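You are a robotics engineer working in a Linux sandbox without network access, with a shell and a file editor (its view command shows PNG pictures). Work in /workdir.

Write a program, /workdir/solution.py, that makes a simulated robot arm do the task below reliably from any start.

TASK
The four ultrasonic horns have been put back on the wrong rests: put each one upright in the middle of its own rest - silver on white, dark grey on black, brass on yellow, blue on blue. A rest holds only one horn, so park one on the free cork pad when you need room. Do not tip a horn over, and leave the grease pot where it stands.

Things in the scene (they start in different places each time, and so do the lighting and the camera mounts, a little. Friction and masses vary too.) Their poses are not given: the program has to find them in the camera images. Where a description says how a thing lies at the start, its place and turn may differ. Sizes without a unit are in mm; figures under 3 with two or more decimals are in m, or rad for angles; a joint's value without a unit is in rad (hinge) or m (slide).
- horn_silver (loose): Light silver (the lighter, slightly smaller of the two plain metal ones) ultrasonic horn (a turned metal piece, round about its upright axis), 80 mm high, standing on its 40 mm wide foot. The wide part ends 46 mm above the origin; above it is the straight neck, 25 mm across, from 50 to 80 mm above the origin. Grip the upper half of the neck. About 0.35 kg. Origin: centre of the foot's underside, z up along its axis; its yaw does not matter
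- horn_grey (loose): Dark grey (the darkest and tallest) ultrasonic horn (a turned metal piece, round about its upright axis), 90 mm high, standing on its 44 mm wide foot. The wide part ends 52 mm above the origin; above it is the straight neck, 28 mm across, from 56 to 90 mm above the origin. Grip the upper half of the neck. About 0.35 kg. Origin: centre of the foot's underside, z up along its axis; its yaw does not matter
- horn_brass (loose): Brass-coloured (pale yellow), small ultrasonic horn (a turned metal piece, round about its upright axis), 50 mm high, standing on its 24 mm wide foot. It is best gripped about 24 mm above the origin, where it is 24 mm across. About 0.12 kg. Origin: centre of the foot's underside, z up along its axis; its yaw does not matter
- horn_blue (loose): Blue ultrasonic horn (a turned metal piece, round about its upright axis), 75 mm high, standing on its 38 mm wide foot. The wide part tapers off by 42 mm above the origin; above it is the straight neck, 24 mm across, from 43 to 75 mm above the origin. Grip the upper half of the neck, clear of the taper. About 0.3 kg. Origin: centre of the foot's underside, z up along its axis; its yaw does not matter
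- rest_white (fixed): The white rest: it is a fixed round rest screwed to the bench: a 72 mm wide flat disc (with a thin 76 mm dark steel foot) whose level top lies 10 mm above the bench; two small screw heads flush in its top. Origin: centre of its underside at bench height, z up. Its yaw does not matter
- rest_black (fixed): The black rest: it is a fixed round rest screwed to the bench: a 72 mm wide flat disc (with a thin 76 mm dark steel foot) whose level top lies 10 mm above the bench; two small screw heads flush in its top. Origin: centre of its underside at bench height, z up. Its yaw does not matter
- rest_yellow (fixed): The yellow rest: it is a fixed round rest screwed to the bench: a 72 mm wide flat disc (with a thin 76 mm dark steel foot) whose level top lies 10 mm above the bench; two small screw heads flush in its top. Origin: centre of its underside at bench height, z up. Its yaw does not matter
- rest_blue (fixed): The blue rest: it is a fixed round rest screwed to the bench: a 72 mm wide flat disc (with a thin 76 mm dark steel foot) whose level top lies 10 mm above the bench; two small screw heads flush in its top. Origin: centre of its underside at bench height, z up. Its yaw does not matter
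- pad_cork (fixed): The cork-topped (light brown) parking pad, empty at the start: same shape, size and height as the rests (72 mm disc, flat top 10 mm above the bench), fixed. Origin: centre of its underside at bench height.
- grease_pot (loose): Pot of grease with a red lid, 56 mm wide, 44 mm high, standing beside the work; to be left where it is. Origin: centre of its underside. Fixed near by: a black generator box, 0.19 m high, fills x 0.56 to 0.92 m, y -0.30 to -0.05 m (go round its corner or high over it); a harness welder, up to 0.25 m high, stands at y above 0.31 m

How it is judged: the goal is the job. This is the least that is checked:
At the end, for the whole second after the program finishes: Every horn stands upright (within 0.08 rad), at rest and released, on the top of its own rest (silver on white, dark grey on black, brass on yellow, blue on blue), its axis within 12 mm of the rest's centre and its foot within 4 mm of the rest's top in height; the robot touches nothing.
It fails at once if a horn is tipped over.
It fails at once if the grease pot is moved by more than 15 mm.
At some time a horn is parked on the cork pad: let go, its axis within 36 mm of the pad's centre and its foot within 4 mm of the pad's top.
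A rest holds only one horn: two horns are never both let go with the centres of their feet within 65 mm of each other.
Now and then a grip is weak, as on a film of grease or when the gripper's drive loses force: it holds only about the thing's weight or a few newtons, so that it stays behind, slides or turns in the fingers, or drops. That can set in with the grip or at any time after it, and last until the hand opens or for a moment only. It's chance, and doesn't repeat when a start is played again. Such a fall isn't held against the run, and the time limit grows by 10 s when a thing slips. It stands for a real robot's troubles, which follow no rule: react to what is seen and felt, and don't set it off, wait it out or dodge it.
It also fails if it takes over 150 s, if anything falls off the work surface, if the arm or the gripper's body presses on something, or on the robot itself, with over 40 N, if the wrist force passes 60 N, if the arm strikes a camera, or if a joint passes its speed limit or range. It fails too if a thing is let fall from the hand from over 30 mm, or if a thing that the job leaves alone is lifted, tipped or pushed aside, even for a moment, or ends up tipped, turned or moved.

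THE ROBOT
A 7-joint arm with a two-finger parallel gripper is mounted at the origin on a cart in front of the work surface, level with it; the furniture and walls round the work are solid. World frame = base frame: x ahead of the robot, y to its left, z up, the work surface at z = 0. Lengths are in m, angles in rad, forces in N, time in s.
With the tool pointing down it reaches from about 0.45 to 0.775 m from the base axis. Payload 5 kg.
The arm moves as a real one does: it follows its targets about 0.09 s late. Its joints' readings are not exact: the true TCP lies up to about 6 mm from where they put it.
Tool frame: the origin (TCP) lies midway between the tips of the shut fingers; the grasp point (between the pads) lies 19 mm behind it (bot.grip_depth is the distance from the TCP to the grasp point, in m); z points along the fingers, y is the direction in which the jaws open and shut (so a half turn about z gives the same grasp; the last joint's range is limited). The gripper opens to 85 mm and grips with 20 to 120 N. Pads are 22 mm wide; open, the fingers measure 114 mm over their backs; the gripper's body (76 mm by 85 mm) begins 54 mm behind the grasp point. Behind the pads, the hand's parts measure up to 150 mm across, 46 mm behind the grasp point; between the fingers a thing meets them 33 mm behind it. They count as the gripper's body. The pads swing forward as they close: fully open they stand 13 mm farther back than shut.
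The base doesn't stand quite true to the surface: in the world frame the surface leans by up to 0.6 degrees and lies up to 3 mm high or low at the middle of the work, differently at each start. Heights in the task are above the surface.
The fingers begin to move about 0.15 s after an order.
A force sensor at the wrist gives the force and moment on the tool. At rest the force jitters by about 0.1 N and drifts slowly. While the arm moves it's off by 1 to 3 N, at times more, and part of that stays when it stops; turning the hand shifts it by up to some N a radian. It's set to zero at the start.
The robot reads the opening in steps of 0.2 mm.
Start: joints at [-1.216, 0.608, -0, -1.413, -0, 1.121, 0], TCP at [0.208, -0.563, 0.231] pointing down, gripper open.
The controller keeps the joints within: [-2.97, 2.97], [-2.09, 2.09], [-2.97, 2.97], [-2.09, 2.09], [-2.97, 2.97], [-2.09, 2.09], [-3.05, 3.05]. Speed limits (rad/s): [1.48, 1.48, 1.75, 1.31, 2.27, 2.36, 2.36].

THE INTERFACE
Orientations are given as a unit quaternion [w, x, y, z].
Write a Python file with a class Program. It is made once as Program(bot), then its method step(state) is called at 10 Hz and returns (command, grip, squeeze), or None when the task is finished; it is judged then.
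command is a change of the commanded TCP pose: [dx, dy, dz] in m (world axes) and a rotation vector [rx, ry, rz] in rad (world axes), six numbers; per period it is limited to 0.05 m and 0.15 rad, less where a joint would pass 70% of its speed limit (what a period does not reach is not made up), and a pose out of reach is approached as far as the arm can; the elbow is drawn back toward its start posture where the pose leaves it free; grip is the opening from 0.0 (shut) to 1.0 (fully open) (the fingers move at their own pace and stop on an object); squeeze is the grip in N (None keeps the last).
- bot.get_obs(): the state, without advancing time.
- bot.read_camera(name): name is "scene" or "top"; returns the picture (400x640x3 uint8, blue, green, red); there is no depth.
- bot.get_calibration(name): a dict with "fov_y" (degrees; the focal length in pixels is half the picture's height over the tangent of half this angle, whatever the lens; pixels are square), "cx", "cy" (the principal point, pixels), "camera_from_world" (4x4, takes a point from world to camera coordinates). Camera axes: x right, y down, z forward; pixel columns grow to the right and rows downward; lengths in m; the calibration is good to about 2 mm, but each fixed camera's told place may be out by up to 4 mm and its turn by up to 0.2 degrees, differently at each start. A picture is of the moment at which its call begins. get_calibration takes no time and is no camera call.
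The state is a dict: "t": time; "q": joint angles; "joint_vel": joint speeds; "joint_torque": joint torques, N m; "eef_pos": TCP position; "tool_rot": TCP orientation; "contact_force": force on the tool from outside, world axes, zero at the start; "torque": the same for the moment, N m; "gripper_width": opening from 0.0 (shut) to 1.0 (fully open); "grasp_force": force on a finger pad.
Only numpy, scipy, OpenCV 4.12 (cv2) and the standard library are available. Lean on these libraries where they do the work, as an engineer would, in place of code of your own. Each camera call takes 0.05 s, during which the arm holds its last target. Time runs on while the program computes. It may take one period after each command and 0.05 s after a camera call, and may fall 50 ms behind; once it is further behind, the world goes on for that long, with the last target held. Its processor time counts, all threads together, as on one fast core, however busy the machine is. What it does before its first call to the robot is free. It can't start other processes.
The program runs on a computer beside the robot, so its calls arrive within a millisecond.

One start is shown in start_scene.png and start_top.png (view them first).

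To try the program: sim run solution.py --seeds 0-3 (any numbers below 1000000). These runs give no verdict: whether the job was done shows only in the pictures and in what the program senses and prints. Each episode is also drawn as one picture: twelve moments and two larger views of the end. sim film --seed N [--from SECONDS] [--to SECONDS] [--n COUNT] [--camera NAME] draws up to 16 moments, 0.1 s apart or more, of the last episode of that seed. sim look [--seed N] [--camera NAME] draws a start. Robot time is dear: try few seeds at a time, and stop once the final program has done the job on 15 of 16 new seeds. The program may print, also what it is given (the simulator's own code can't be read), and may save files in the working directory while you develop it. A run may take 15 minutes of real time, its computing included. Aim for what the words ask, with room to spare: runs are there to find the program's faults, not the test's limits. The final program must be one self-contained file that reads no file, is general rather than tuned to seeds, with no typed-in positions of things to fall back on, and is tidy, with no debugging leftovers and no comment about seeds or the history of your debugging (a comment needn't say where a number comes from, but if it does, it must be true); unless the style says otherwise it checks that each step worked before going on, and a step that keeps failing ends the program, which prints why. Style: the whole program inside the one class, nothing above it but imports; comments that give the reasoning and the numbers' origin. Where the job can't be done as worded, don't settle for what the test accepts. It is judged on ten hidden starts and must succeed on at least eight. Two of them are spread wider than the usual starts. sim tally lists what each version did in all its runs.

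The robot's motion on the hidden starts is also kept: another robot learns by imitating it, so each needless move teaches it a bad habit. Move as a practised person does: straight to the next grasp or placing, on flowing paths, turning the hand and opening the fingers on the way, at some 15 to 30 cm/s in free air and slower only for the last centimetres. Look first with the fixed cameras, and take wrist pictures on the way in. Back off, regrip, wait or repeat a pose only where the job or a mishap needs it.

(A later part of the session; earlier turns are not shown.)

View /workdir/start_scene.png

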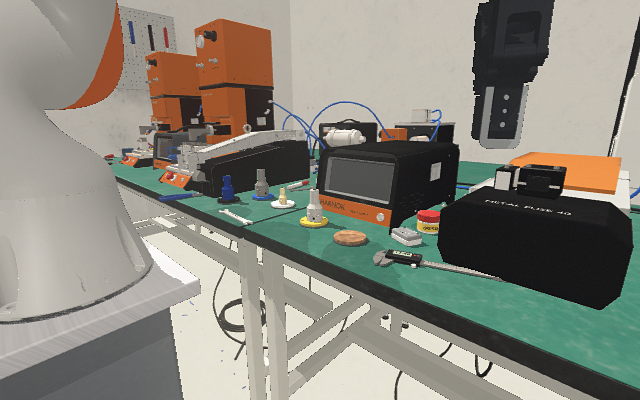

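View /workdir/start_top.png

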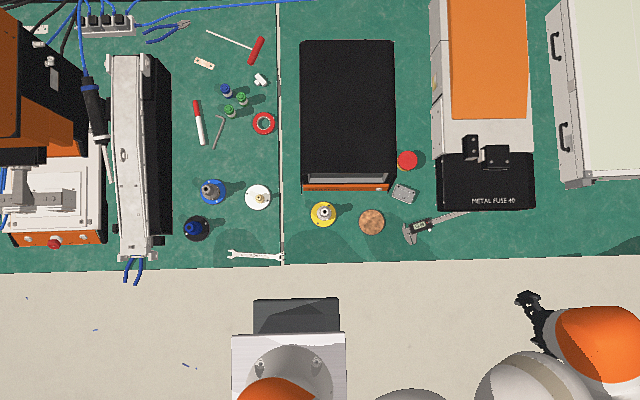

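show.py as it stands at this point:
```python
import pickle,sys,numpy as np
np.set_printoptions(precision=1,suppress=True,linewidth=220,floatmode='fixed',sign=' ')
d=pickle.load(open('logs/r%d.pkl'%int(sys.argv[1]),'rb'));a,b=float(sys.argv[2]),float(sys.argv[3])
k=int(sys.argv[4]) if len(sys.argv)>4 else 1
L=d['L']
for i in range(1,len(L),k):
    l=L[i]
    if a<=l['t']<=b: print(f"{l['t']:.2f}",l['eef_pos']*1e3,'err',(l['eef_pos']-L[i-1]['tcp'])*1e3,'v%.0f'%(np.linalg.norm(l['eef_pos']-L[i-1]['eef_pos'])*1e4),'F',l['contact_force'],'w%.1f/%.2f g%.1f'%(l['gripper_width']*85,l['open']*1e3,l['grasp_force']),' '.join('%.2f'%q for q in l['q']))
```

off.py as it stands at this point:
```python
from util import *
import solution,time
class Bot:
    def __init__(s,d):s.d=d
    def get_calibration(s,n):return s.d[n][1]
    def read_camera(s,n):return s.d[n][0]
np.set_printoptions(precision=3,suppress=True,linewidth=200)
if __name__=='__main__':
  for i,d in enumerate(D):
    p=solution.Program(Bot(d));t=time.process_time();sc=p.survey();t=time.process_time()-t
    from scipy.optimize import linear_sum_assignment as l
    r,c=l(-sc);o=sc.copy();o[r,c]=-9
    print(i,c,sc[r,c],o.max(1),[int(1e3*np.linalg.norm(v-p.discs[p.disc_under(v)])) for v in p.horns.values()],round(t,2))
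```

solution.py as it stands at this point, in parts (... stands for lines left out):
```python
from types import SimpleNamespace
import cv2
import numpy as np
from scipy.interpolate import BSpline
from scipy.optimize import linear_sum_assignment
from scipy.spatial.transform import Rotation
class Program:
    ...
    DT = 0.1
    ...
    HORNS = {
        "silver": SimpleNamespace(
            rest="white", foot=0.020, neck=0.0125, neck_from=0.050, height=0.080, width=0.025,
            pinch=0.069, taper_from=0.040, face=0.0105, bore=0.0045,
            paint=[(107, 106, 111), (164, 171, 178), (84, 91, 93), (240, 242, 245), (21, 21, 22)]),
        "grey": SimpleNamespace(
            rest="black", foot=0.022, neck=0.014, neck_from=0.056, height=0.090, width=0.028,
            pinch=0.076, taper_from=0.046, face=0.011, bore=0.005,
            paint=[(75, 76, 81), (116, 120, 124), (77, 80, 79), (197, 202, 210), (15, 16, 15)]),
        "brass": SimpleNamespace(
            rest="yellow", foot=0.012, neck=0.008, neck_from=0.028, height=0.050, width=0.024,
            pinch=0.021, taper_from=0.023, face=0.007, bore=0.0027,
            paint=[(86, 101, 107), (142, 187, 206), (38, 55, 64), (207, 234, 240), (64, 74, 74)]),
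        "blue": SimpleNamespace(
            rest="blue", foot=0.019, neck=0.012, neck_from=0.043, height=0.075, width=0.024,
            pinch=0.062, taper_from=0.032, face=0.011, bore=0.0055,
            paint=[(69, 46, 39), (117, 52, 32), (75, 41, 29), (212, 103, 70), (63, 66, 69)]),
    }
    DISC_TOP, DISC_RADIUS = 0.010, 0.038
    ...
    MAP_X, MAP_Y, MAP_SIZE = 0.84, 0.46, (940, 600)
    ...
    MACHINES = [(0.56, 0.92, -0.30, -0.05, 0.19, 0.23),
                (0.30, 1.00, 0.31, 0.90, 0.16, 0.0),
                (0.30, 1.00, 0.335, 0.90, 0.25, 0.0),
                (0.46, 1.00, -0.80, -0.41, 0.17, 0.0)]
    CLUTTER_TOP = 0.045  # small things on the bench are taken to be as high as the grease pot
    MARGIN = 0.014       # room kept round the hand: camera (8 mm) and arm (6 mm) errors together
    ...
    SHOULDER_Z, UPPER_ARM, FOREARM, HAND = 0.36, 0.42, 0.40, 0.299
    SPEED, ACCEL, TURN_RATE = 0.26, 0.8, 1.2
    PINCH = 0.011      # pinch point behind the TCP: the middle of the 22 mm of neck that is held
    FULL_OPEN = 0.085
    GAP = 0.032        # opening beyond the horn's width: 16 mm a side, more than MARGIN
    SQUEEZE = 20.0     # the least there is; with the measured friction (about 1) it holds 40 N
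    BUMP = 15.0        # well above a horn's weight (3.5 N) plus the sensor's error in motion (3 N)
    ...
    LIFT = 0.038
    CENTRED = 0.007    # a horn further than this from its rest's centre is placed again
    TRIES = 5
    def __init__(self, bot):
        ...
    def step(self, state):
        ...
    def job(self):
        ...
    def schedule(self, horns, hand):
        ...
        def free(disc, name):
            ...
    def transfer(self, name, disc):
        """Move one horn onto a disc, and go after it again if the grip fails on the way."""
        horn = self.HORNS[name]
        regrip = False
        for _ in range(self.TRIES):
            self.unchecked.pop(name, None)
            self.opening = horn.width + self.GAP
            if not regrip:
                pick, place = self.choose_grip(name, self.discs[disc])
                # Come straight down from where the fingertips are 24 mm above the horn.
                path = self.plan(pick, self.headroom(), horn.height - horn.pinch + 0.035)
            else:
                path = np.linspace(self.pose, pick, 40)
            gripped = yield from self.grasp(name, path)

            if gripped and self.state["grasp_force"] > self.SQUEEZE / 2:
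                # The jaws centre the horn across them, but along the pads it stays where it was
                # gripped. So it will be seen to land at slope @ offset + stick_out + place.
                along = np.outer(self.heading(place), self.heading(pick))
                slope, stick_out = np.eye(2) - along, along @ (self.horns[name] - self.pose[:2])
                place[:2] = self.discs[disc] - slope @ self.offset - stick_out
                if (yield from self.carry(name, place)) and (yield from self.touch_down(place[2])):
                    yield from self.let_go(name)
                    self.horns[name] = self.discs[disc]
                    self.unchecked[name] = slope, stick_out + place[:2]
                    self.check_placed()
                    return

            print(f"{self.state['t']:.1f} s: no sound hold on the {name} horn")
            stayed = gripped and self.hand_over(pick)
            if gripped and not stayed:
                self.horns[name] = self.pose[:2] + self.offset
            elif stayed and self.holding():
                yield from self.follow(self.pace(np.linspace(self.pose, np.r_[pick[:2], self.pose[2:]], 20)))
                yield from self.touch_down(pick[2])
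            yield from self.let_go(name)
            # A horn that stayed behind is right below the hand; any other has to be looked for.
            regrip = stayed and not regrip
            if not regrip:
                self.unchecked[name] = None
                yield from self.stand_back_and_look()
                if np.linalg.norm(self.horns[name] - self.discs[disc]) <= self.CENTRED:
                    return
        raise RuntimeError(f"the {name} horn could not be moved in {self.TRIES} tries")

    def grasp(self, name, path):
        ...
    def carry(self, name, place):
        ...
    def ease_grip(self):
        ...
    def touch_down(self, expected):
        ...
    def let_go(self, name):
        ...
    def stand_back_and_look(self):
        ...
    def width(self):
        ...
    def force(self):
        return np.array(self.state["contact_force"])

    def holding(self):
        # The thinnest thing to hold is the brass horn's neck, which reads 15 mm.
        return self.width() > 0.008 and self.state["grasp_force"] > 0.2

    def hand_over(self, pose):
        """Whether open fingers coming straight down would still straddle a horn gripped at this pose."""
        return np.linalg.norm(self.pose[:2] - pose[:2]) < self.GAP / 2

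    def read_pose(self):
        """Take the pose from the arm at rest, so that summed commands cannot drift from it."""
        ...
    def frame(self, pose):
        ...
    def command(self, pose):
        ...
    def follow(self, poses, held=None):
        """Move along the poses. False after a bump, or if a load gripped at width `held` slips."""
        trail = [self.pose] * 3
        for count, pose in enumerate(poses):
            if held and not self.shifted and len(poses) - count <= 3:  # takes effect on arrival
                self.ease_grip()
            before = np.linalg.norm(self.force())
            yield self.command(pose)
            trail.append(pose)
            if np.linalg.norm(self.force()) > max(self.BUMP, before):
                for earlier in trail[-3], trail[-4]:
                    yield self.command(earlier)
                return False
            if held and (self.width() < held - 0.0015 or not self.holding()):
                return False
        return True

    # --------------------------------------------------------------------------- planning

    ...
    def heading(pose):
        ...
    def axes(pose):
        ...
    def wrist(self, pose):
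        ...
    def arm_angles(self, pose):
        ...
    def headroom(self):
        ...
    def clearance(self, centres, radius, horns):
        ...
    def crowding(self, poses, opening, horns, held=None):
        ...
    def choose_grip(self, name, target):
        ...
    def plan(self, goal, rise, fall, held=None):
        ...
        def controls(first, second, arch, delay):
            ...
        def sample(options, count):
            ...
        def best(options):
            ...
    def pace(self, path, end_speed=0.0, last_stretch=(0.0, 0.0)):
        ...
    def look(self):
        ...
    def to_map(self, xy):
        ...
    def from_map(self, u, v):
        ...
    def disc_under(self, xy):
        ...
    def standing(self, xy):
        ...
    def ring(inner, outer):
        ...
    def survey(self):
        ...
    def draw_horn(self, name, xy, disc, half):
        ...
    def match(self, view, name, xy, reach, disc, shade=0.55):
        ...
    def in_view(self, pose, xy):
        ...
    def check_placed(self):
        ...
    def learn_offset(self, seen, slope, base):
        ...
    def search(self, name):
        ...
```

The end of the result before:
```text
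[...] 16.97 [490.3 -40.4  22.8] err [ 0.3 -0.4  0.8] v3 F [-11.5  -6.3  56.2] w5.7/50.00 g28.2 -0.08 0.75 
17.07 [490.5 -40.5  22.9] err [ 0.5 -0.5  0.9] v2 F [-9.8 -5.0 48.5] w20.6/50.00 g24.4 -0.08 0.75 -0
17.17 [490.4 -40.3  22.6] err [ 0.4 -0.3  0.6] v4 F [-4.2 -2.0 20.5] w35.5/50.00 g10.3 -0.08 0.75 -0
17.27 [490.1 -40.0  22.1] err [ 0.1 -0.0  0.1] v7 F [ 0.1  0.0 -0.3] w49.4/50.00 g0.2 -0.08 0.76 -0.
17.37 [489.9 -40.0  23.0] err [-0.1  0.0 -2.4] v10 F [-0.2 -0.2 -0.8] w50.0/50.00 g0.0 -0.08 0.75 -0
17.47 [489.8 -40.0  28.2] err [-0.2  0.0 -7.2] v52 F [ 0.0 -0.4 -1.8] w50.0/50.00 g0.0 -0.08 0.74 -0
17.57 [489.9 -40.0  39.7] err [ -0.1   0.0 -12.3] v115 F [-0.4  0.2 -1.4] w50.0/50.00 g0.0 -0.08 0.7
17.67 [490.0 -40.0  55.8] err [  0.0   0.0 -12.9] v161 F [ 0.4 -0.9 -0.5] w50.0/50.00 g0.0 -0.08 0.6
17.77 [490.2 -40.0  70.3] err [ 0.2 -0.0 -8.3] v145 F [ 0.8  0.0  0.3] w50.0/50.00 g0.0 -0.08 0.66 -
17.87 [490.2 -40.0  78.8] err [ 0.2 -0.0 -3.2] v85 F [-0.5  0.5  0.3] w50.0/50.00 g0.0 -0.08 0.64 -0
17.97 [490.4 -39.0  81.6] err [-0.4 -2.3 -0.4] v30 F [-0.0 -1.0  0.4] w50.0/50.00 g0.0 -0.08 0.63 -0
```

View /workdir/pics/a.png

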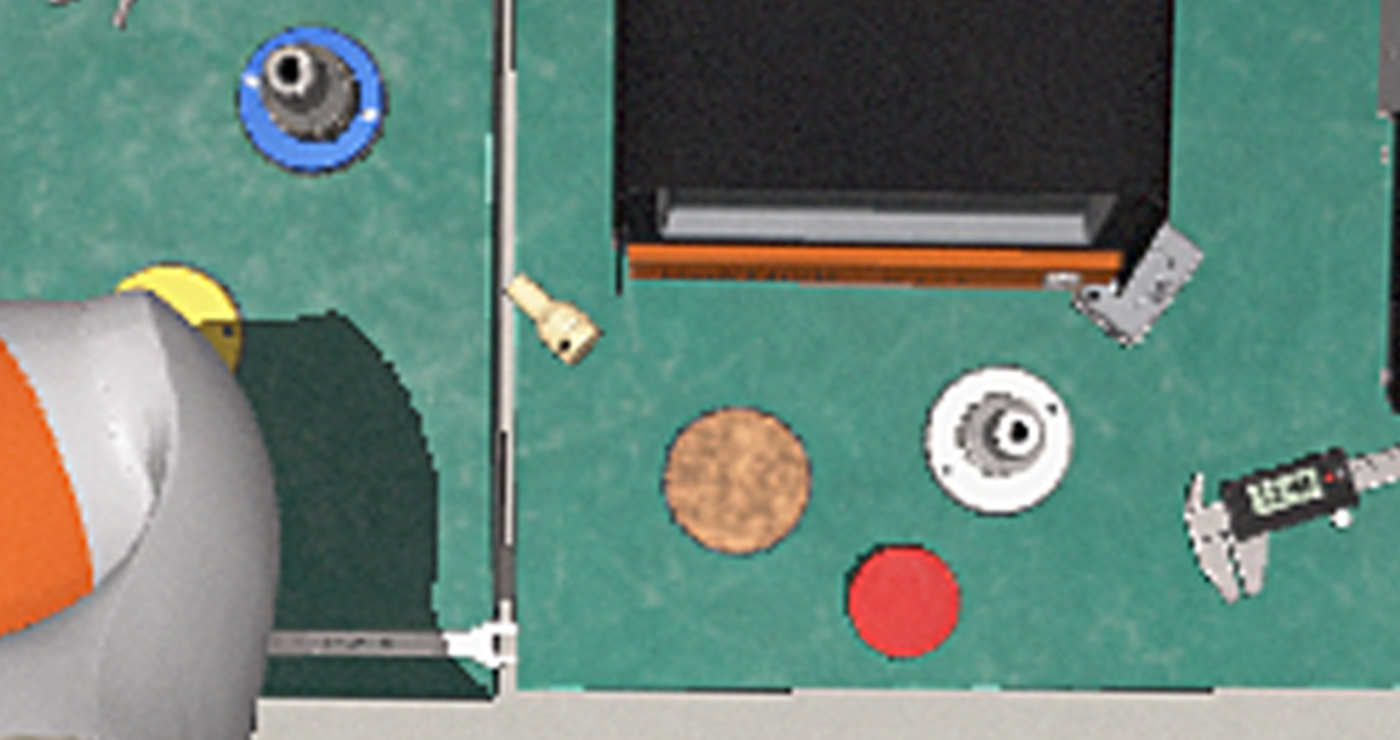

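```bash
cd /workdir; python3 show.py 66600 15.2 16.3 | cut -c1-100; python3 - <<'E'
import pickle,glob,numpy as np
for f in glob.glob('logs/*.pkl'):
    L=pickle.load(open(f,'rb'))['L']
    for i in range(1,len(L)-14):
        if L[i-1]['open']>.04 and L[i]['open']==0:
            S=L[i+4:i+14]
            g=[l['grasp_force'] for l in S];w=[l['gripper_width']*85 for l in S]
            br=L[i]['pose'][2]<.04
            if br or np.ptp(g[1:])>2 or np.ptp(w[1:])>.3: print(f[5:],'brass' if br else 'tall ',' '.join('%.1f/%.0f'%a for a in zip(w,g)))
E
```

```text
15.27 [ 449.6 -107.1   20.3] err [-0.2 -0.0  0.3] v31 F [-0.2 -0.2 -0.7] w50.2/0.00 g0.0 -0.23 0.72 
15.37 [ 449.7 -107.1   19.9] err [-0.1 -0.0 -0.1] v4 F [ 0.0 -0.2 -0.2] w35.3/0.00 g0.0 -0.23 0.72 0
15.47 [ 449.7 -107.2   19.9] err [-0.0 -0.1 -0.1] v0 F [-1.4  0.3  9.7] w22.0/0.00 g21.9 -0.23 0.72 
15.57 [ 449.7 -107.2   20.0] err [-0.0 -0.1 -0.0] v1 F [-1.1  0.1  5.2] w22.0/0.00 g21.5 -0.23 0.72 
15.67 [ 449.6 -107.1   21.1] err [-0.1  0.0 -2.6] v11 F [ 0.8  0.2 -1.7] w22.0/0.00 g20.0 -0.23 0.72
15.77 [ 449.5 -107.1   26.8] err [-0.2  0.0 -7.9] v57 F [ 0.1 -0.1 -2.1] w22.9/0.00 g2.3 -0.23 0.71 
15.87 [ 449.7 -106.9   38.1] err [ -0.3  -0.4 -10.6] v113 F [-0.4 -0.5 -1.0] w19.6/0.00 g1.9 -0.23 0
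15.97 [ 450.7 -105.8   49.5] err [-1.1 -2.0 -5.9] v115 F [-0.2 -1.3  1.0] w15.5/0.00 g2.9 -0.23 0.66
16.07 [ 453.5 -101.2   55.5] err [-3.8 -6.7 -2.3] v80 F [-1.8 -1.6 -0.0] w13.7/0.00 g2.9 -0.22 0.65 
16.17 [459.9 -90.6  57.6] err [ -6.8 -11.8  -0.4] v126 F [-0.8 -1.5  0.7] w12.9/0.00 g2.9 -0.19 0.65
16.27 [469.7 -74.4  57.5] err [ -8.3 -14.5   0.9] v189 F [-0.4 -1.4  6.2] w10.6/0.00 g19.8 -0.16 0.6
r63759.pkl brass 22.0/30 22.0/30 22.0/29 22.0/29 22.0/29 22.0/29 22.0/29 22.0/29 22.0/29 22.0/29
r77320.pkl brass 22.4/22 22.4/21 22.4/21 22.4/21 22.4/21 22.4/21 22.4/21 22.4/21 22.4/21 22.4/21
r59056.pkl brass 22.9/21 22.9/21 22.9/20 25.7/0 25.9/0 21.6/20 21.6/20 21.6/20 21.6/21 27.5/0
r59056.pkl brass 22.9/21 22.9/21 22.9/21 22.9/21 22.9/21 22.9/21 22.9/21 22.9/21 22.9/21 22.9/21
r59056.pkl tall  25.1/23 25.1/20 24.9/20 24.9/20 24.9/20 24.9/20 24.9/20 24.9/20 24.9/20 25.1/16
r59056.pkl tall  22.4/20 22.4/20 22.4/20 22.4/20 22.4/20 22.4/20 22.4/20 22.4/20 22.4/19 22.4/18
r59056.pkl brass 22.6/21 22.6/21 22.6/21 22.6/21 22.6/21 22.6/21 22.6/21 22.6/21 22.6/21 22.6/21
r59056.pkl brass 22.6/21 22.6/21 22.6/21 22.6/21 22.6/21 22.6/21 22.6/21 22.6/21 22.6/21 22.6/21
r89205.pkl brass 22.2/23 22.2/23 22.4/17 22.6/5 21.0/6 17.1/7 15.9/8 15.9/14 22.4/0 37.1/0
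r89205.pkl brass 22.2/23 22.2/23 22.2/22 22.2/22 22.2/22 22.2/22 22.2/22 22.2/22 22.2/22 22.2/22
r71793.pkl brass 22.4/22 22.4/22 22.4/22 25.3/0 25.5/0 20.2/22 20.2/20 20.2/22 20.2/24 26.1/0
r71793.pkl brass 22.6/22 22.6/21 22.6/21 22.6/21 22.6/21 22.6/21 22.6/21 22.6/21 22.6/21 22.6/21
r71793.pkl tall  24.9/19 24.9/19 24.7/20 24.7/20 24.7/20 24.7/20 24.7/20 24.7/20 24.7/20 24.9/15
r71793.pkl brass 22.4/22 22.4/22 22.4/22 22.4/22 22.4/22 22.4/22 22.4/22 22.4/22 22.4/22 22.4/22
r71793.pkl brass 22.4/22 22.4/22 22.4/21 22.4/21 22.4/21 22.4/21 22.4/21 22.4/21 22.4/21 22.4/21
r66600.pkl brass 22.0/22 22.0/22 22.0/21 24.9/0 25.1/0 19.2/15 19.0/20 19.0/21 19.0/23 24.7/0
r66600.pkl brass 22.0/22 22.0/22 22.0/21 22.0/21 22.0/21 22.0/21 22.0/21 22.0/21 22.0/21 22.0/21
r66600.pkl tall  22.6/19 22.6/19 22.4/20 22.4/20 22.4/20 22.4/20 22.4/20 22.4/20 22.4/20 22.6/15
r66600.pkl brass 22.0/22 22.0/22 22.0/20 22.9/2 19.6/2 15.5/3 13.7/3 12.9/3 10.6/20 10.4/19
r80597.pkl brass 22.4/22 22.4/22 22.4/22 22.4/22 22.4/22 22.4/22 22.4/22 22.4/22 22.4/22 22.4/22
r80597.pkl brass 22.4/23 22.4/23 22.4/22 22.4/22 22.4/22 22.4/22 22.4/22 22.4/22 22.4/22 22.4/22
r67136.pkl brass 22.4/22 22.4/22 22.2/17 22.0/15 20.0/16 16.3/15 14.9/15 20.6/0 35.3/0 50.2/0
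r67136.pkl brass 22.2/24 22.2/23 22.2/23 22.2/23 22.2/23 22.2/23 22.2/23 22.2/23 22.2/23 22.2/23
r67136.pkl brass 22.2/22 22.2/22 22.2/22 22.2/22 22.2/22 22.2/22 22.2/22 22.2/22 22.2/22 22.2/22
r001.pkl tall  21.4/0 6.5/0 0.0/0 0.0/0 0.0/0 0.0/0 0.0/0 0.0/0 0.0/0 0.0/0
r94688.pkl brass 22.4/23 22.4/23 22.4/20 22.4/20 22.4/20 22.4/20 22.4/20 22.4/20 22.4/20 22.4/20
r67372.pkl brass 22.4/23 22.4/23 22.4/22 22.4/22 22.4/22 22.4/22 22.4/22 22.4/22 22.4/22 22.4/22
r67372.pkl brass 22.2/22 22.2/22 22.2/22 22.2/22 22.2/22 22.2/22 22.2/22 22.2/22 22.2/22 22.2/22
r95436.pkl brass 22.6/22 22.6/22 22.6/21 22.6/21 22.6/21 22.6/21 22.6/21 22.6/21 22.6/21 22.6/21
r95436.pkl brass 22.6/22 22.6/22 22.6/21 22.6/21 22.6/21 22.6/21 22.6/21 22.6/21 22.6/21 22.6/21
r58376.pkl brass 22.2/22 22.2/22 22.2/22 22.2/22 22.2/22 22.2/22 22.2/22 22.2/22 22.2/22 22.2/22
r58376.pkl tall  23.1/20 23.1/20 23.1/20 23.1/20 23.1/20 23.1/20 23.1/20 23.1/20 22.4/20 22.4/20
r64205.pkl brass 22.0/22 22.0/22 22.0/21 22.0/21 22.0/21 22.0/21 22.0/21 22.0/21 22.0/21 22.0/21
```

```bash
cd /workdir; python3 - <<'E'
s=open('solution.py').read()
def rep(a,b):
    global s
    assert s.count(a)==1,a
    s=s.replace(a,b)
rep('''            if held and (self.width() < held - 0.0015 or not self.holding()):
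                return False
''','''            if held and (self.width() < held - 0.0015 or not self.holding()):
                return False
            # A grip that fades at lift-off is best given up while the rest is still right below.
            if held and not (self.shifted or self.opening or self.firm()) and self.hand_over(trail[0]):
                return False
''')
rep('''gripped and self.state["grasp_force"] > self.SQUEEZE / 2:''','gripped and self.firm():')
rep('''    def hand_over(self''','''    def firm(self):
        return self.state["grasp_force"] > self.SQUEEZE / 2

    def hand_over(self''')
rep('''            elif stayed and self.holding():
                yield from self.follow(self.pace(np.linspace(self.pose, np.r_[pick[:2], self.pose[2:]], 20)))
''','''            elif stayed and self.holding() and self.pose[2] > pick[2] + 0.002:
                # It may be off its rest, so put it back before opening.
                back = np.linspace(self.pose, np.r_[pick[:2], self.pose[2:]], 20)
                yield from self.follow(self.pace(back))
''')
open('solution.py','w').write(s)
E
sim run solution.py --seeds 100-107
cat > ends.py <<'E'
import sys,cv2,numpy as np,glob,os
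T=[]
for s in sys.argv[1:]:
    f=max(glob.glob(f'pics/film_*_{s}.png'),key=os.path.getmtime);im=cv2.imread(f)
    a=cv2.resize(im[675+135:675+310,150:430],None,fx=2,fy=2,interpolation=cv2.INTER_CUBIC)
    b=cv2.resize(im[675+160:675+290,600+190:600+420],(400,350),interpolation=cv2.INTER_CUBIC)
    t=cv2.convertScaleAbs(np.hstack([a,b]),alpha=1.5);cv2.putText(t,s,(5,25),0,.9,(0,0,255),2);T.append(t)
if len(T)%2:T.append(T[0]*0)
cv2.imwrite('pics/ends.png',np.vstack([np.hstack(T[i:i+2]) for i in range(0,len(T),2)]))
E
python3 ends.py $(seq 100 107)
```

View /workdir/pics/ends.png

```text
seed 100: ran (29.16 s, 0.46 s of it while the program computed)
  peaks (forces smoothed over 0.04 s; joint_speed as a share of its limit): {'wrist_N': 28.01, 'joint_speed': 0.57}
  printed:
    Every horn stands in the middle of its own rest.
seed 101: ran (36.43 s, 0.33 s of it while the program computed)
  peaks (forces smoothed over 0.04 s; joint_speed as a share of its limit): {'wrist_N': 31.33, 'joint_speed': 0.57}
  printed:
    9.8 s: no sound hold on the brass horn
    Every horn stands in the middle of its own rest.
seed 102: ran (32.69 s, 0.59 s of it while the program computed)
  peaks (forces smoothed over 0.04 s; joint_speed as a share of its limit): {'wrist_N': 32.0, 'joint_speed': 0.58}
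  printed:
    21.5 s: no sound hold on the silver horn
    Every horn stands in the middle of its own rest.
seed 103: ran (41.09 s, 0.69 s of it while the program computed)
  peaks (forces smoothed over 0.04 s; joint_speed as a share of its limit): {'wrist_N': 32.25, 'joint_speed': 0.56}
  printed:
    19.6 s: no sound hold on the grey horn
    20.9 s: no sound hold on the grey horn
    Every horn stands in the middle of its own rest.
seed 104: ran (28.94 s, 0.34 s of it while the program computed)
  peaks (forces smoothed over 0.04 s; joint_speed as a share of its limit): {'wrist_N': 29.51, 'joint_speed': 0.58}
  printed:
    Every horn stands in the middle of its own rest.
seed 105: ran (37.85 s, 0.3 s of it while the program computed)
  peaks (forces smoothed over 0.04 s; joint_speed as a share of its limit): {'wrist_N': 29.14, 'joint_speed': 0.57}
  printed:
    Every horn stands in the middle of its own rest.
seed 106: ran (42.52 s, 0.37 s of it while the program computed)
  peaks (forces smoothed over 0.04 s; joint_speed as a share of its limit): {'wrist_N': 30.48, 'joint_speed': 0.54}
  printed:
    9.5 s: no sound hold on the brass horn
    Every horn stands in the middle of its own rest.
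seed 107: ran (39.66 s, 0.41 s of it while the program computed)
  peaks (forces smoothed over 0.04 s; joint_speed as a share of its limit): {'wrist_N': 29.77, 'joint_speed': 0.57}
  printed:
    9.7 s: no sound hold on the blue horn
    Every horn stands in the middle of its own rest.
seed 100 drawn, picture: /workdir/pics/film_48_100.png
seed 101 drawn, picture: /workdir/pics/film_48_101.png
seed 102 drawn, picture: /workdir/pics/film_48_102.png
seed 103 drawn, picture: /workdir/pics/film_48_103.png
seed 104 drawn, picture: /workdir/pics/film_48_104.png
seed 105 drawn, picture: /workdir/pics/film_48_105.png
seed 106 drawn, picture: /workdir/pics/film_48_106.png
seed 107 drawn, picture: /workdir/pics/film_48_107.png
8 run
```

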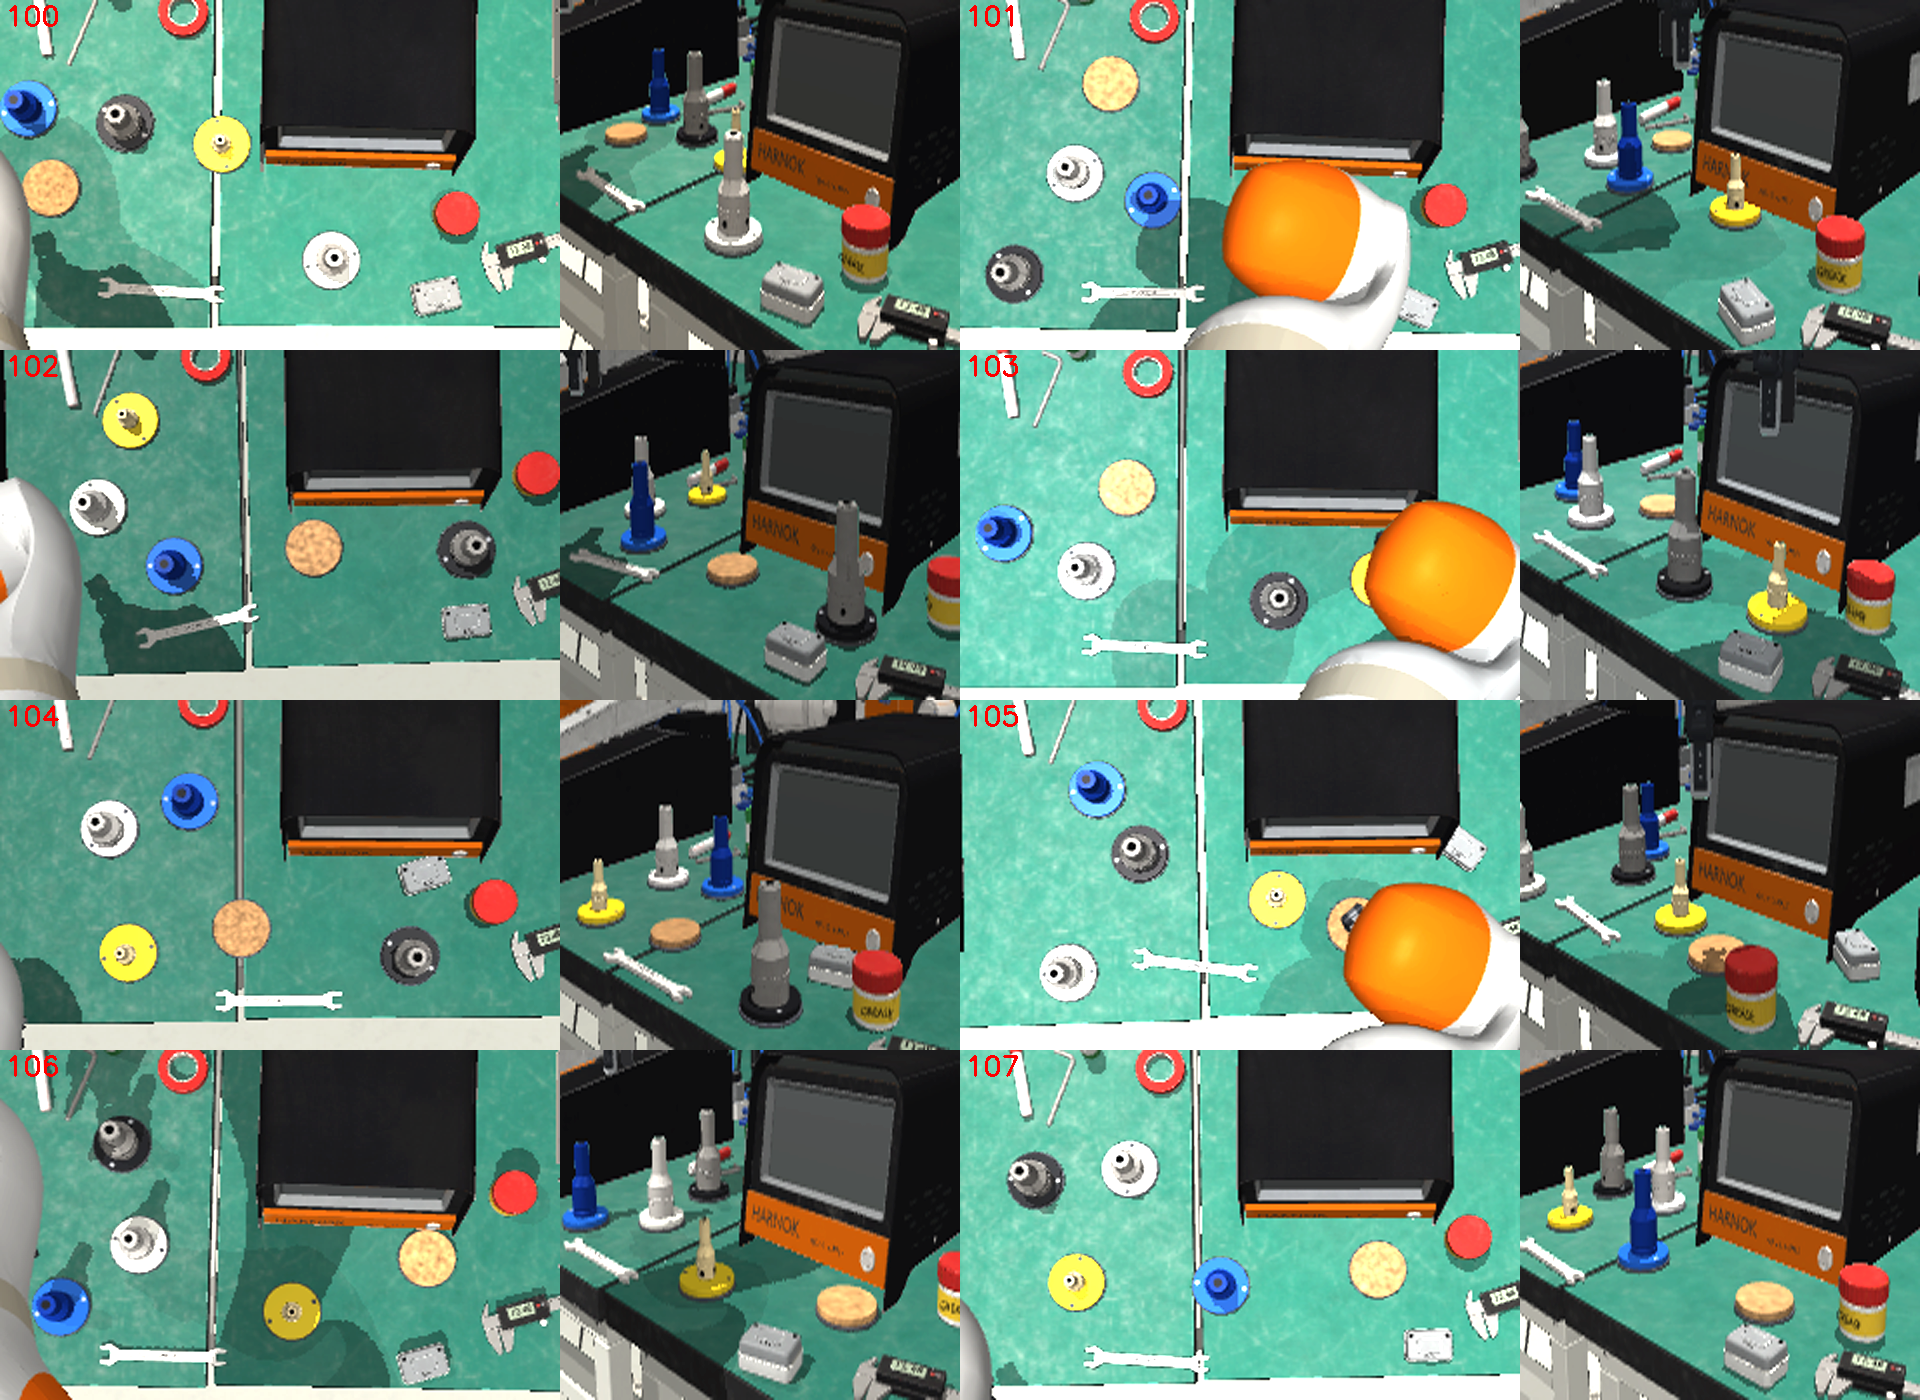

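```bash
cd /workdir; sim film --seed 103 --from 18.6 --to 24.6 --n 16 --camera scene; cp $(ls -t pics/*.png | head -1) pics/f103.png; sim tally | tail -3; cat solution.py devtail.py > dev.py; sim run dev.py --seeds 102,103,107 | grep -v "drawn\|see"
```

View /workdir/pics/f103.png

```text
picture: /workdir/pics/part_0_103.png
version 9, dev.py: 3 runs, on seeds 1-3; peak wrist force 61 N, highest fall 7 mm, largest shift of a thing to be left alone 0 mm
version 10, dev.py: 3 runs, on seeds 1-3; peak wrist force 56 N, highest fall 5 mm, largest shift of a thing to be left alone 0 mm
version 11, solution.py as it stands: 8 runs, on seeds 100-107; peak wrist force 32 N, highest fall 0 mm, largest shift of a thing to be left alone 0 mm
  peaks (forces smoothed over 0.04 s; joint_speed as a share of its limit): {'wrist_N': 29.59, 'joint_speed': 0.58}
  printed:
    logs/r40306.pkl
    t3.1 grasp blue True w23.1 g21 fz2 [ 0.49 -0.27] [-70.   0.] | t5.5 down True dz -0.3 g11 fz20
    t8.2 grasp grey True w24.9 g21 fz2 [0.67 0.16] [-70.   0.] | t12.3 down True dz -5.1 g12 fz24
    t16.0 grasp brass True w22.6 g22 fz3 [0.56 0.21] [-70.   0.] | t18.2 down True dz -1.5 g12 fz24
    t20.8 grasp silver True w22.9 g20 fz4 [0.48 0.11] [-70.   0.] | t22.9 down True dz -0.3 g13 fz24
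    t25.6 grasp blue True w23.1 g22 fz2 [ 0.5  -0.07] [-60.   0.] | t27.9 down True dz -0.3 g11 fz20
    Every horn stands in the middle of its own rest.
  peaks (forces smoothed over 0.04 s; joint_speed as a share of its limit): {'wrist_N': 32.33, 'joint_speed': 0.56}
  printed:
    logs/r81224.pkl
    t3.3 grasp silver True w22.9 g20 fz1 [ 0.48 -0.23] [-70.   0.] | t6.3 down True dz -0.3 g12 fz20
    t8.5 grasp brass True w22.2 g23 fz3 [0.49 0.14] [-70.   0.] | t11.7 down True dz -1.5 g11 fz18
    t14.8 grasp silver True w22.9 g20 fz2 [0.6  0.09] [-70.   0.] 15.3 s: no sound hold on the silver horn
    t16.6 grasp silver True w22.4 g19 fz4 [0.6  0.09] [-70.   0.] | t18.9 down True dz -2.7 g13 fz29
    t21.1 grasp grey True w24.9 g21 fz2 [0.54 0.25] [-70.   0.] | t23.5 down True dz -1.5 g13 fz26
    t26.2 grasp blue True w23.1 g22 fz1 [ 0.45 -0.11] [-70.   0.] | t29.4 down True dz -0.3 g11 fz23
    t31.7 grasp grey True w24.9 g21 fz3 [0.6  0.09] [-70.   0.] | t34.4 down True dz -2.7 g12 fz12
    Every horn stands in the middle of its own rest.
  peaks (forces smoothed over 0.04 s; joint_speed as a share of its limit): {'wrist_N': 31.24, 'joint_speed': 0.57}
  printed:
    logs/r61279.pkl
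    t3.9 grasp silver True w22.2 g20 fz3 [ 0.47 -0.02] [-70.   0.] | t6.2 down True dz -0.1 g13 fz17
    t9.1 grasp blue True w23.3 g20 fz3 [0.62 0.09] [-70.   0.] | t11.5 down True dz -1.5 g11 fz24
    t14.0 grasp silver True w22.2 g19 fz4 [ 0.48 -0.22] [-70.   0.] | t17.0 down True dz -1.5 g11 fz4
    t19.2 grasp brass True w22.0 g22 fz3 [0.6  0.22] [-70.   0.] | t22.6 down True dz -0.3 g12 fz22
    t25.8 grasp grey True w24.7 g19 fz5 [0.48 0.16] [-60.   0.] | t28.1 down True dz -1.5 g13 fz27
    t31.5 grasp brass True w22.2 g22 fz5 [ 0.48 -0.22] [-60.   0.] | t34.8 down True dz -2.7 g13 fz26
    Every horn stands in the middle of its own rest.
3 run
```

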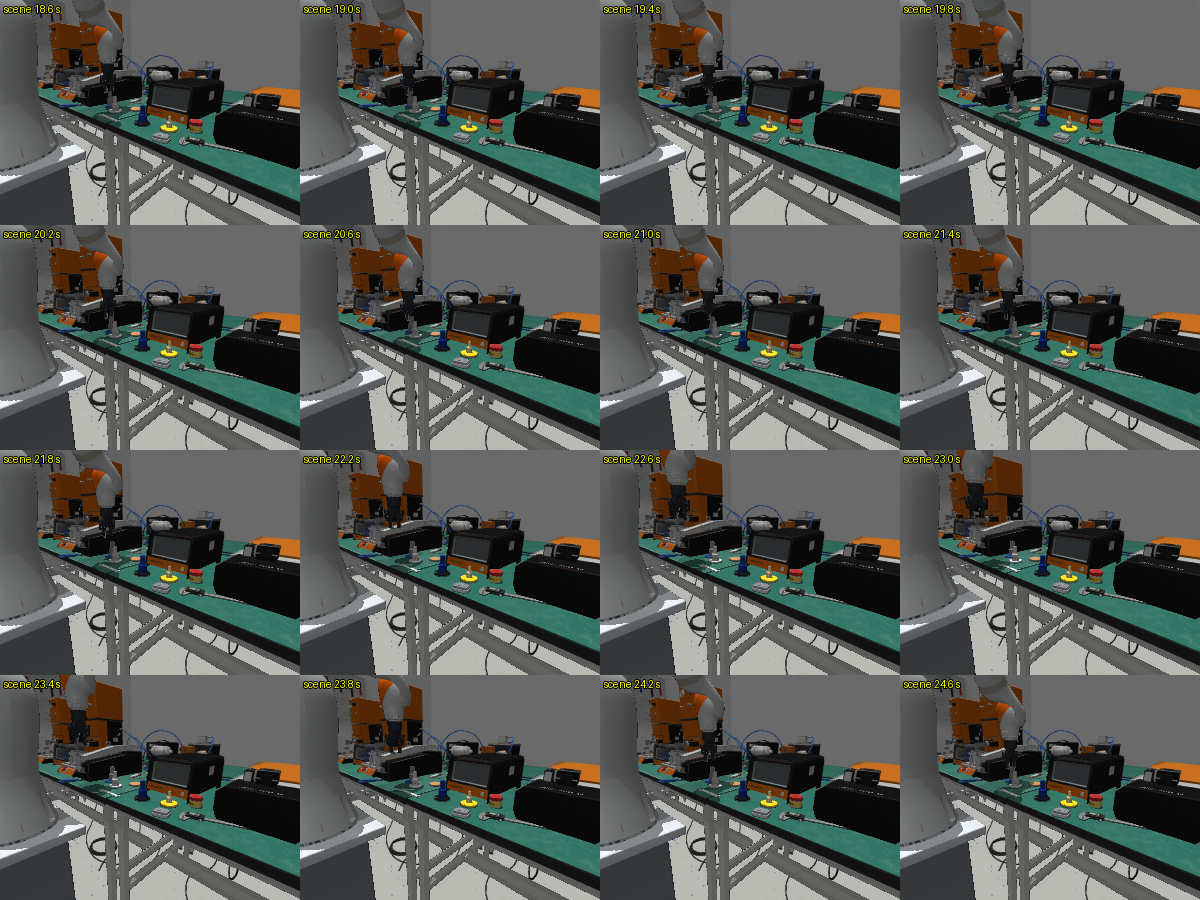

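```bash
cd /workdir; python3 show.py 81224 14.6 17.0 | cut -c1-100; cat > paths.py <<'E'
import pickle,sys,cv2,numpy as np
T=[]
for f in sys.argv[1:]:
    d=pickle.load(open(f'logs/r{f}.pkl','rb'));im=d['P'][0][2][100:600].copy();L=d['L']
    P=np.array([l['eef_pos'] for l in L]);t=np.array([l['t'] for l in L]);g=np.array([l['grasp_force']>1 for l in L])
    for i in range(1,len(P)):
        a,b=[(int((.46-p[1])*1e3),int((.74-p[0])*1e3)) for p in P[i-1:i+1]];cv2.line(im,a,b,(0,0,255) if g[i] else (0,255,255),2)
    pl=np.full((500,940,3),255,np.uint8);v=np.linalg.norm(np.diff(P,axis=0),axis=1)/np.diff(t)
    for i in range(2,len(P)):
        x0,x1=int(t[i-1]*25),int(t[i]*25)
        cv2.line(pl,(x0,int(240-P[i-1,2]*1e3)),(x1,int(240-P[i,2]*1e3)),(0,0,255) if g[i] else (0,0,0),1)
        cv2.line(pl,(x0,int(490-v[i-2]*800)),(x1,int(490-v[i-1]*800)),(255,0,0),1)
    T.append(np.hstack([im,pl]))
cv2.imwrite('pics/a.png',np.vstack(T))
E
python3 paths.py 40306 81224 61279
```

View /workdir/pics/a.png

```text
14.66 [ 598.6   91.5   68.0] err [-0.0 -0.0  0.0] v1 F [-1.1 -0.7  2.6] w22.9/0.00 g19.9 0.15 0.84 0
14.76 [ 598.6   91.5   68.0] err [-0.0 -0.0  0.0] v0 F [-1.0 -0.7  2.4] w22.9/0.00 g19.9 0.15 0.84 0
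14.86 [ 598.5   91.5   69.0] err [-0.1  0.1 -2.5] v10 F [ 0.5  0.7 -2.0] w22.4/0.00 g19.6 0.15 0.84 
14.96 [ 598.4   91.5   74.5] err [-0.1  0.0 -7.8] v54 F [ 0.7  0.5 -2.5] w21.8/0.00 g19.4 0.15 0.83 
15.06 [ 598.2   91.6   85.6] err [  0.5  -0.2 -10.4] v111 F [ 1.2 -0.5 -1.7] w20.2/0.00 g19.5 0.15 0
15.16 [ 598.1   91.9   94.9] err [ 0.4  0.0 -1.1] v93 F [-0.3  0.3  2.0] w7.8/0.00 g0.0 0.15 0.80 0.
15.26 [ 597.9   91.9   96.0] err [ 0.1  0.0 -0.0] v11 F [-0.4  0.1 -0.3] w0.0/57.00 g0.0 0.15 0.79 0
15.36 [ 597.8   91.9   96.0] err [ 0.0  0.0 -0.0] v1 F [-0.2  0.0 -0.6] w0.0/57.00 g0.0 0.15 0.79 0.
15.46 [ 597.7   91.9   96.0] err [ 0.0  0.0 -0.1] v0 F [-0.1  0.1 -0.5] w5.9/57.00 g0.0 0.15 0.79 0.
15.56 [ 597.7   91.9   96.0] err [ 0.0  0.0 -0.1] v0 F [-0.3 -0.1 -0.5] w20.6/57.00 g0.0 0.15 0.79 0
15.66 [ 597.7   91.9   96.0] err [ 0.0  0.0 -0.1] v0 F [-0.4  0.1 -0.4] w35.5/57.00 g0.0 0.15 0.79 0
15.76 [ 597.8   91.9   95.0] err [ 0.0  0.1  2.0] v9 F [ 0.1  0.1 -0.3] w50.4/57.00 g0.0 0.15 0.80 0
15.86 [ 598.1   91.8   90.7] err [-0.0  0.1  5.9] v44 F [-0.3  0.2  0.9] w56.9/57.00 g0.0 0.15 0.80 
15.96 [ 598.2   91.7   83.2] err [-0.1  0.1  5.5] v75 F [ 0.2 -0.6 -0.5] w56.9/57.00 g0.0 0.15 0.82 
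16.06 [ 598.4   91.6   76.1] err [-0.1  0.1  5.2] v71 F [-0.3 -0.3 -0.5] w56.9/0.00 g0.0 0.15 0.83 0
16.16 [ 598.4   91.5   70.5] err [-0.2  0.0  2.5] v56 F [-0.4 -0.4 -0.7] w56.9/0.00 g0.0 0.15 0.84 0
16.26 [ 598.5   91.5   68.2] err [-0.1  0.0  0.2] v23 F [-0.0 -0.2 -0.7] w51.2/0.00 g0.0 0.15 0.84 0
16.36 [ 598.6   91.5   67.9] err [-0.0  0.0 -0.1] v2 F [ 0.2 -0.1 -0.3] w36.3/0.00 g0.0 0.15 0.84 0.
16.46 [ 598.6   91.5   68.0] err [-0.0  0.0 -0.0] v0 F [-2.4 -0.5  7.9] w22.4/0.00 g20.7 0.15 0.84 0
16.56 [ 598.6   91.5   68.0] err [ 0.0  0.0  0.0] v1 F [-1.5 -0.3  4.1] w22.4/0.00 g19.4 0.15 0.84 0
16.66 [ 598.4   91.5   69.0] err [-0.2 -0.0 -2.6] v9 F [-0.6 -0.2 -4.8] w22.2/0.00 g19.6 0.15 0.84 0
16.76 [ 598.3   91.5   74.3] err [-0.3 -0.0 -7.9] v54 F [ 1.0  0.3 -5.6] w22.2/0.00 g19.6 0.15 0.83 
16.86 [ 598.1   91.6   85.4] err [  0.3  -0.3 -10.6] v111 F [-0.7  0.3 -5.0] w22.2/0.00 g19.6 0.15 0
16.96 [ 596.7   92.3   96.8] err [ 2.4 -1.2 -6.0] v115 F [-0.2 -0.3 -3.6] w22.2/0.00 g19.7 0.15 0.79
```

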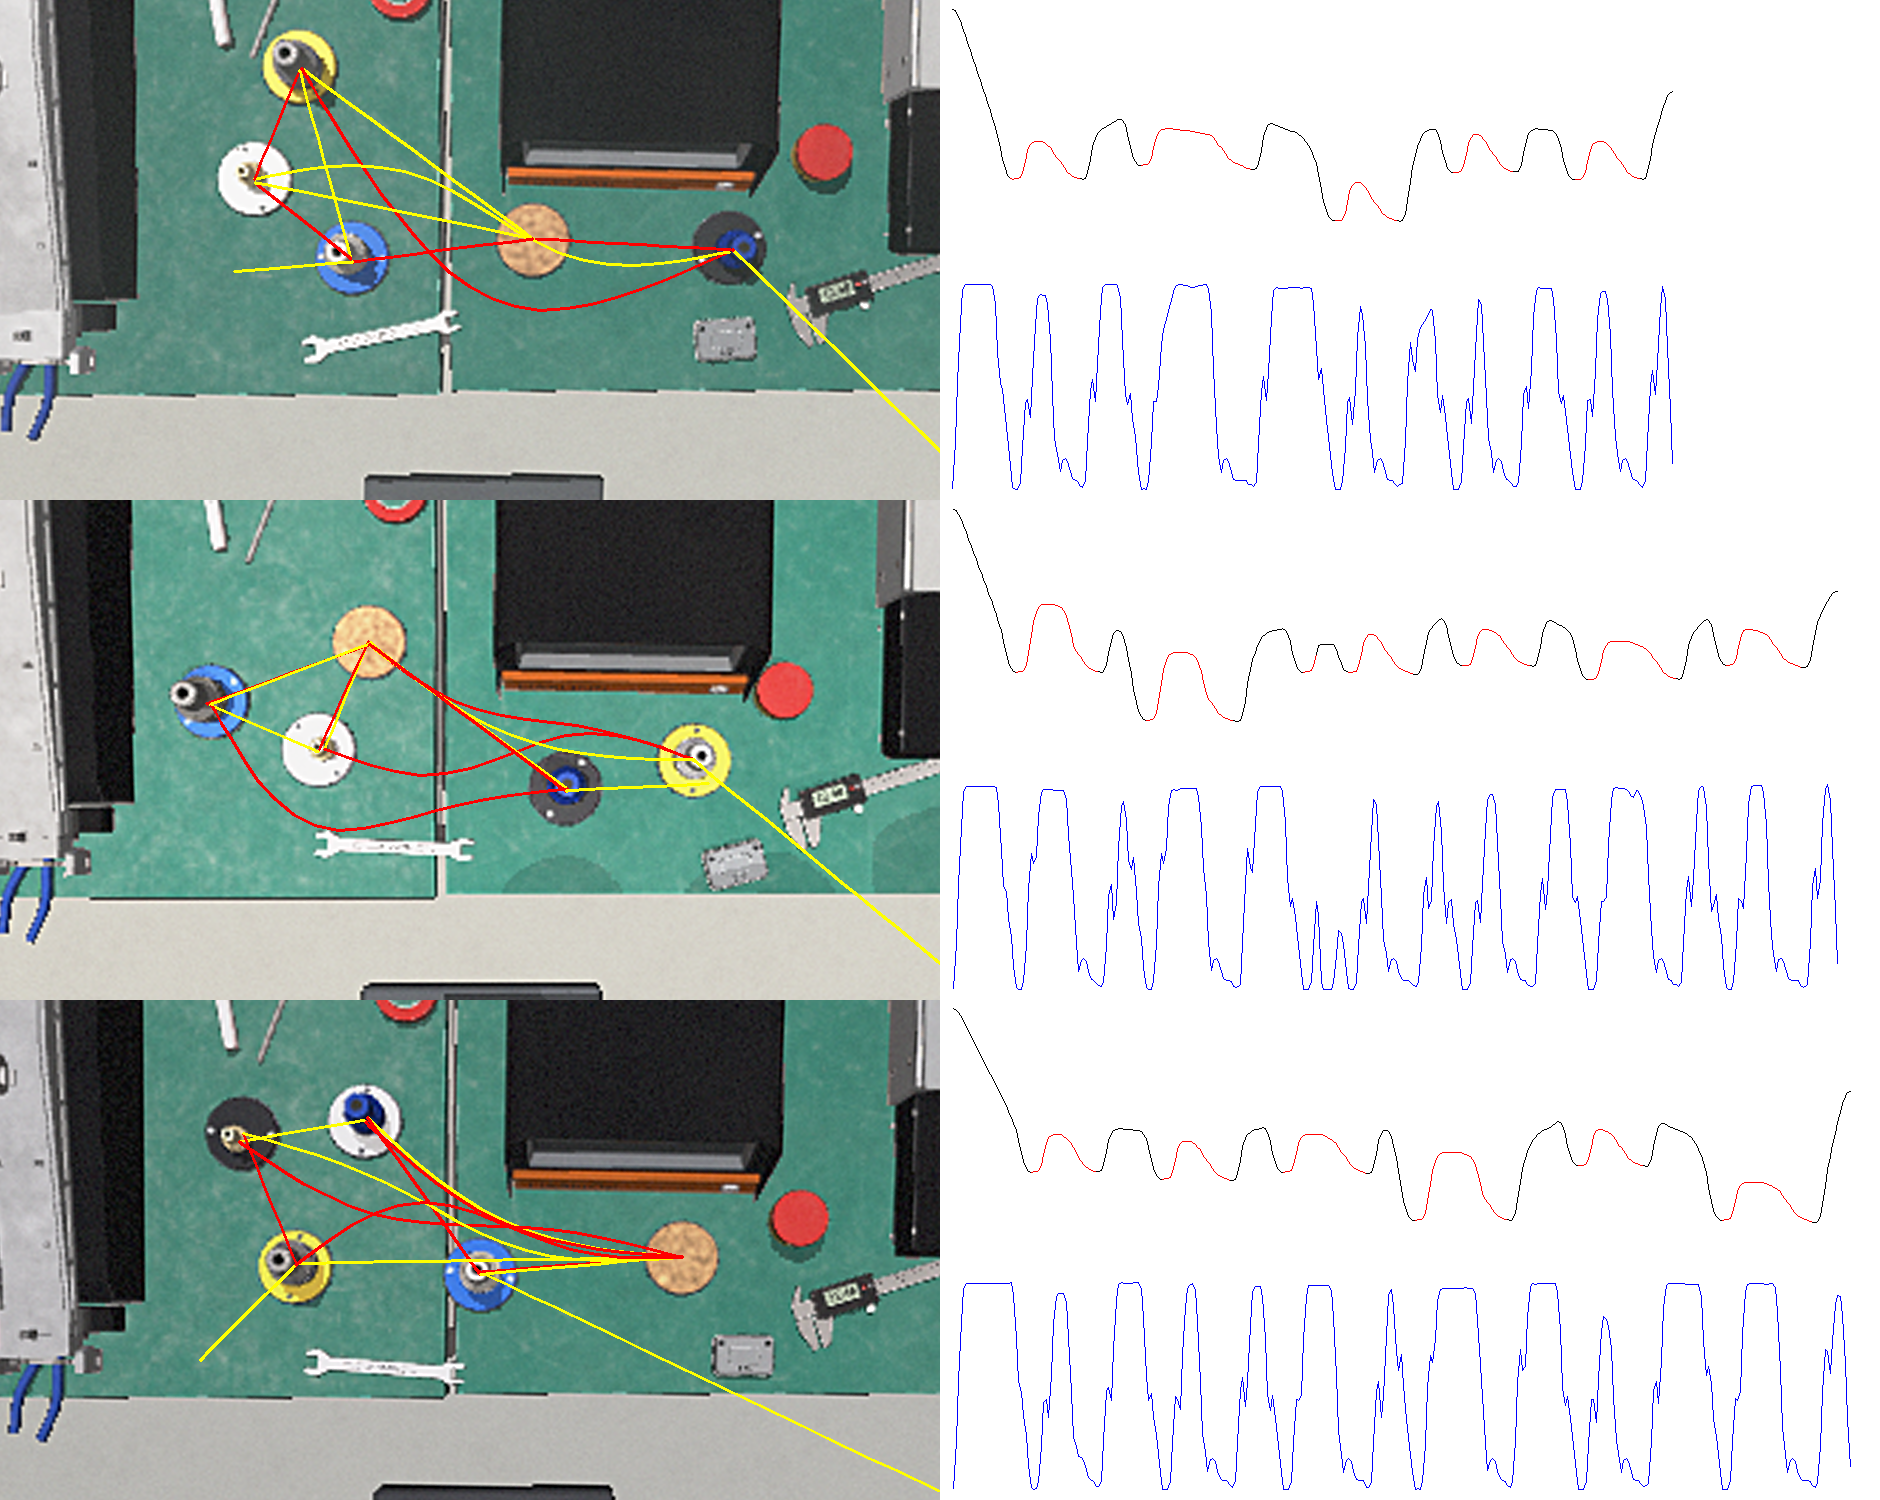

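```bash
cd /workdir; python3 - <<'E'
s=open('solution.py').read()
def rep(a,b):
    global s
    assert s.count(a)==1,a
    s=s.replace(a,b)
rep("len(poses) - count <= 3:","len(poses) - count <= 4:")
rep("        regrip = False\n","        stayed = False\n")
rep('''            if not regrip:
                pick, place = self.choose_grip(name, self.discs[disc])
                # Come straight down from where the fingertips are 24 mm above the horn.
                path = self.plan(pick, self.headroom(), horn.height - horn.pinch + 0.035)
''','''            if not stayed:
                pick, place = self.choose_grip(name, self.discs[disc])
                # Come straight down from where the fingertips are 24 mm above the horn.
                path = self.plan(pick, self.headroom(), horn.height - horn.pinch + 0.035)
''')
rep('''            regrip = stayed and not regrip
            if not regrip:
''','''            if not stayed:
''')
open('solution.py','w').write(s)
E
cat > stress.py <<'E'
from off import *
import itertools,sys
rng=np.random.default_rng(int(sys.argv[1]))
for trial in range(40):
    d=D[trial%16];p=solution.Program(Bot(d));p.survey();p.state=d['obs'];p.read_pose()
    C=[]
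    while len(C)<5:
        c=rng.uniform([.38,-.32],[.72,.275]);r=np.hypot(*c)
        if not .45<r<.76 or (c[0]>.535 and c[1]<.0 ) or p.clutter_distance[p.to_map(c)[::-1]]<(.018 if c[0]>.5 and c[1]<0 else .04) or any(np.linalg.norm(c-o)<.10 for o in C):continue
        C.append(c)
    p.discs=dict(zip(p.discs,C));R=[h.rest for h in p.HORNS.values()]
    while True:
        q=rng.permutation(4)
        if (q!=range(4)).all():break
    p.horns={n:p.discs[R[j]]+rng.uniform(-.005,.005,2) for n,j in zip(p.HORNS,q)}
    while m:=p.schedule(p.horns,p.pose[:2])[1]:
        n,dc=m;h=p.HORNS[n];p.opening=h.width+p.GAP;a,b=p.choose_grip(n,p.discs[dc])
        P1=p.plan(a,p.headroom(),h.height-h.pinch+.035);c1=p.crowding(P1,p.opening,p.horns);p.pose=a
        P2=p.plan(b+[0,0,.02,0,0],p.LIFT,.01,n);c2=p.crowding(P2,h.width,p.horns.keys()-{n});c3=p.crowding(P2,h.width,p.horns.keys()-{n},n)[60:-60]
        rc=min(np.linalg.norm(p.wrist(P),axis=1).min() for P in(P1,P2))
        if c1.max()>.0095 or c2.max()>.008 or c3.max()>.012 or rc<.415 or abs(b[3]-a[3])>1.6: print(trial,n,a[:2],b[:2],np.degrees([a[3],b[3],a[4]]).round(),'short',(np.array([c1.max(),c2.max(),c3.max()])*1e3).round(),c1.argmax(),c2.argmax(),'reach %.3f'%rc)
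        p.pose=b;p.horns[n]=p.discs[dc]
E
for i in 1 2 3; do OMP_NUM_THREADS=1 python3 stress.py $i > st$i.txt & done; wait; cat st?.txt
```

```text
9 brass [ 0.506 -0.201] [0.651 0.274] [-10.  90.  10.] short [5. 5. 5.] 0 121 reach 0.454
15 brass [0.619 0.267] [0.594 0.01 ] [-70.  50. -15.] short [6. 0. 0.] 0 239 reach 0.480
22 brass [ 0.528 -0.042] [0.453 0.27 ] [-40.  70.  15.] short [6. 0. 0.] 0 0 reach 0.429
8 silver [ 0.533 -0.197] [0.471 0.176] [-20. -20.   0.] short [6. 8. 8.] 0 111 reach 0.417
16 brass [0.66  0.002] [0.551 0.27 ] [-60.  70.  15.] short [5. 0. 0.] 0 239 reach 0.543
```

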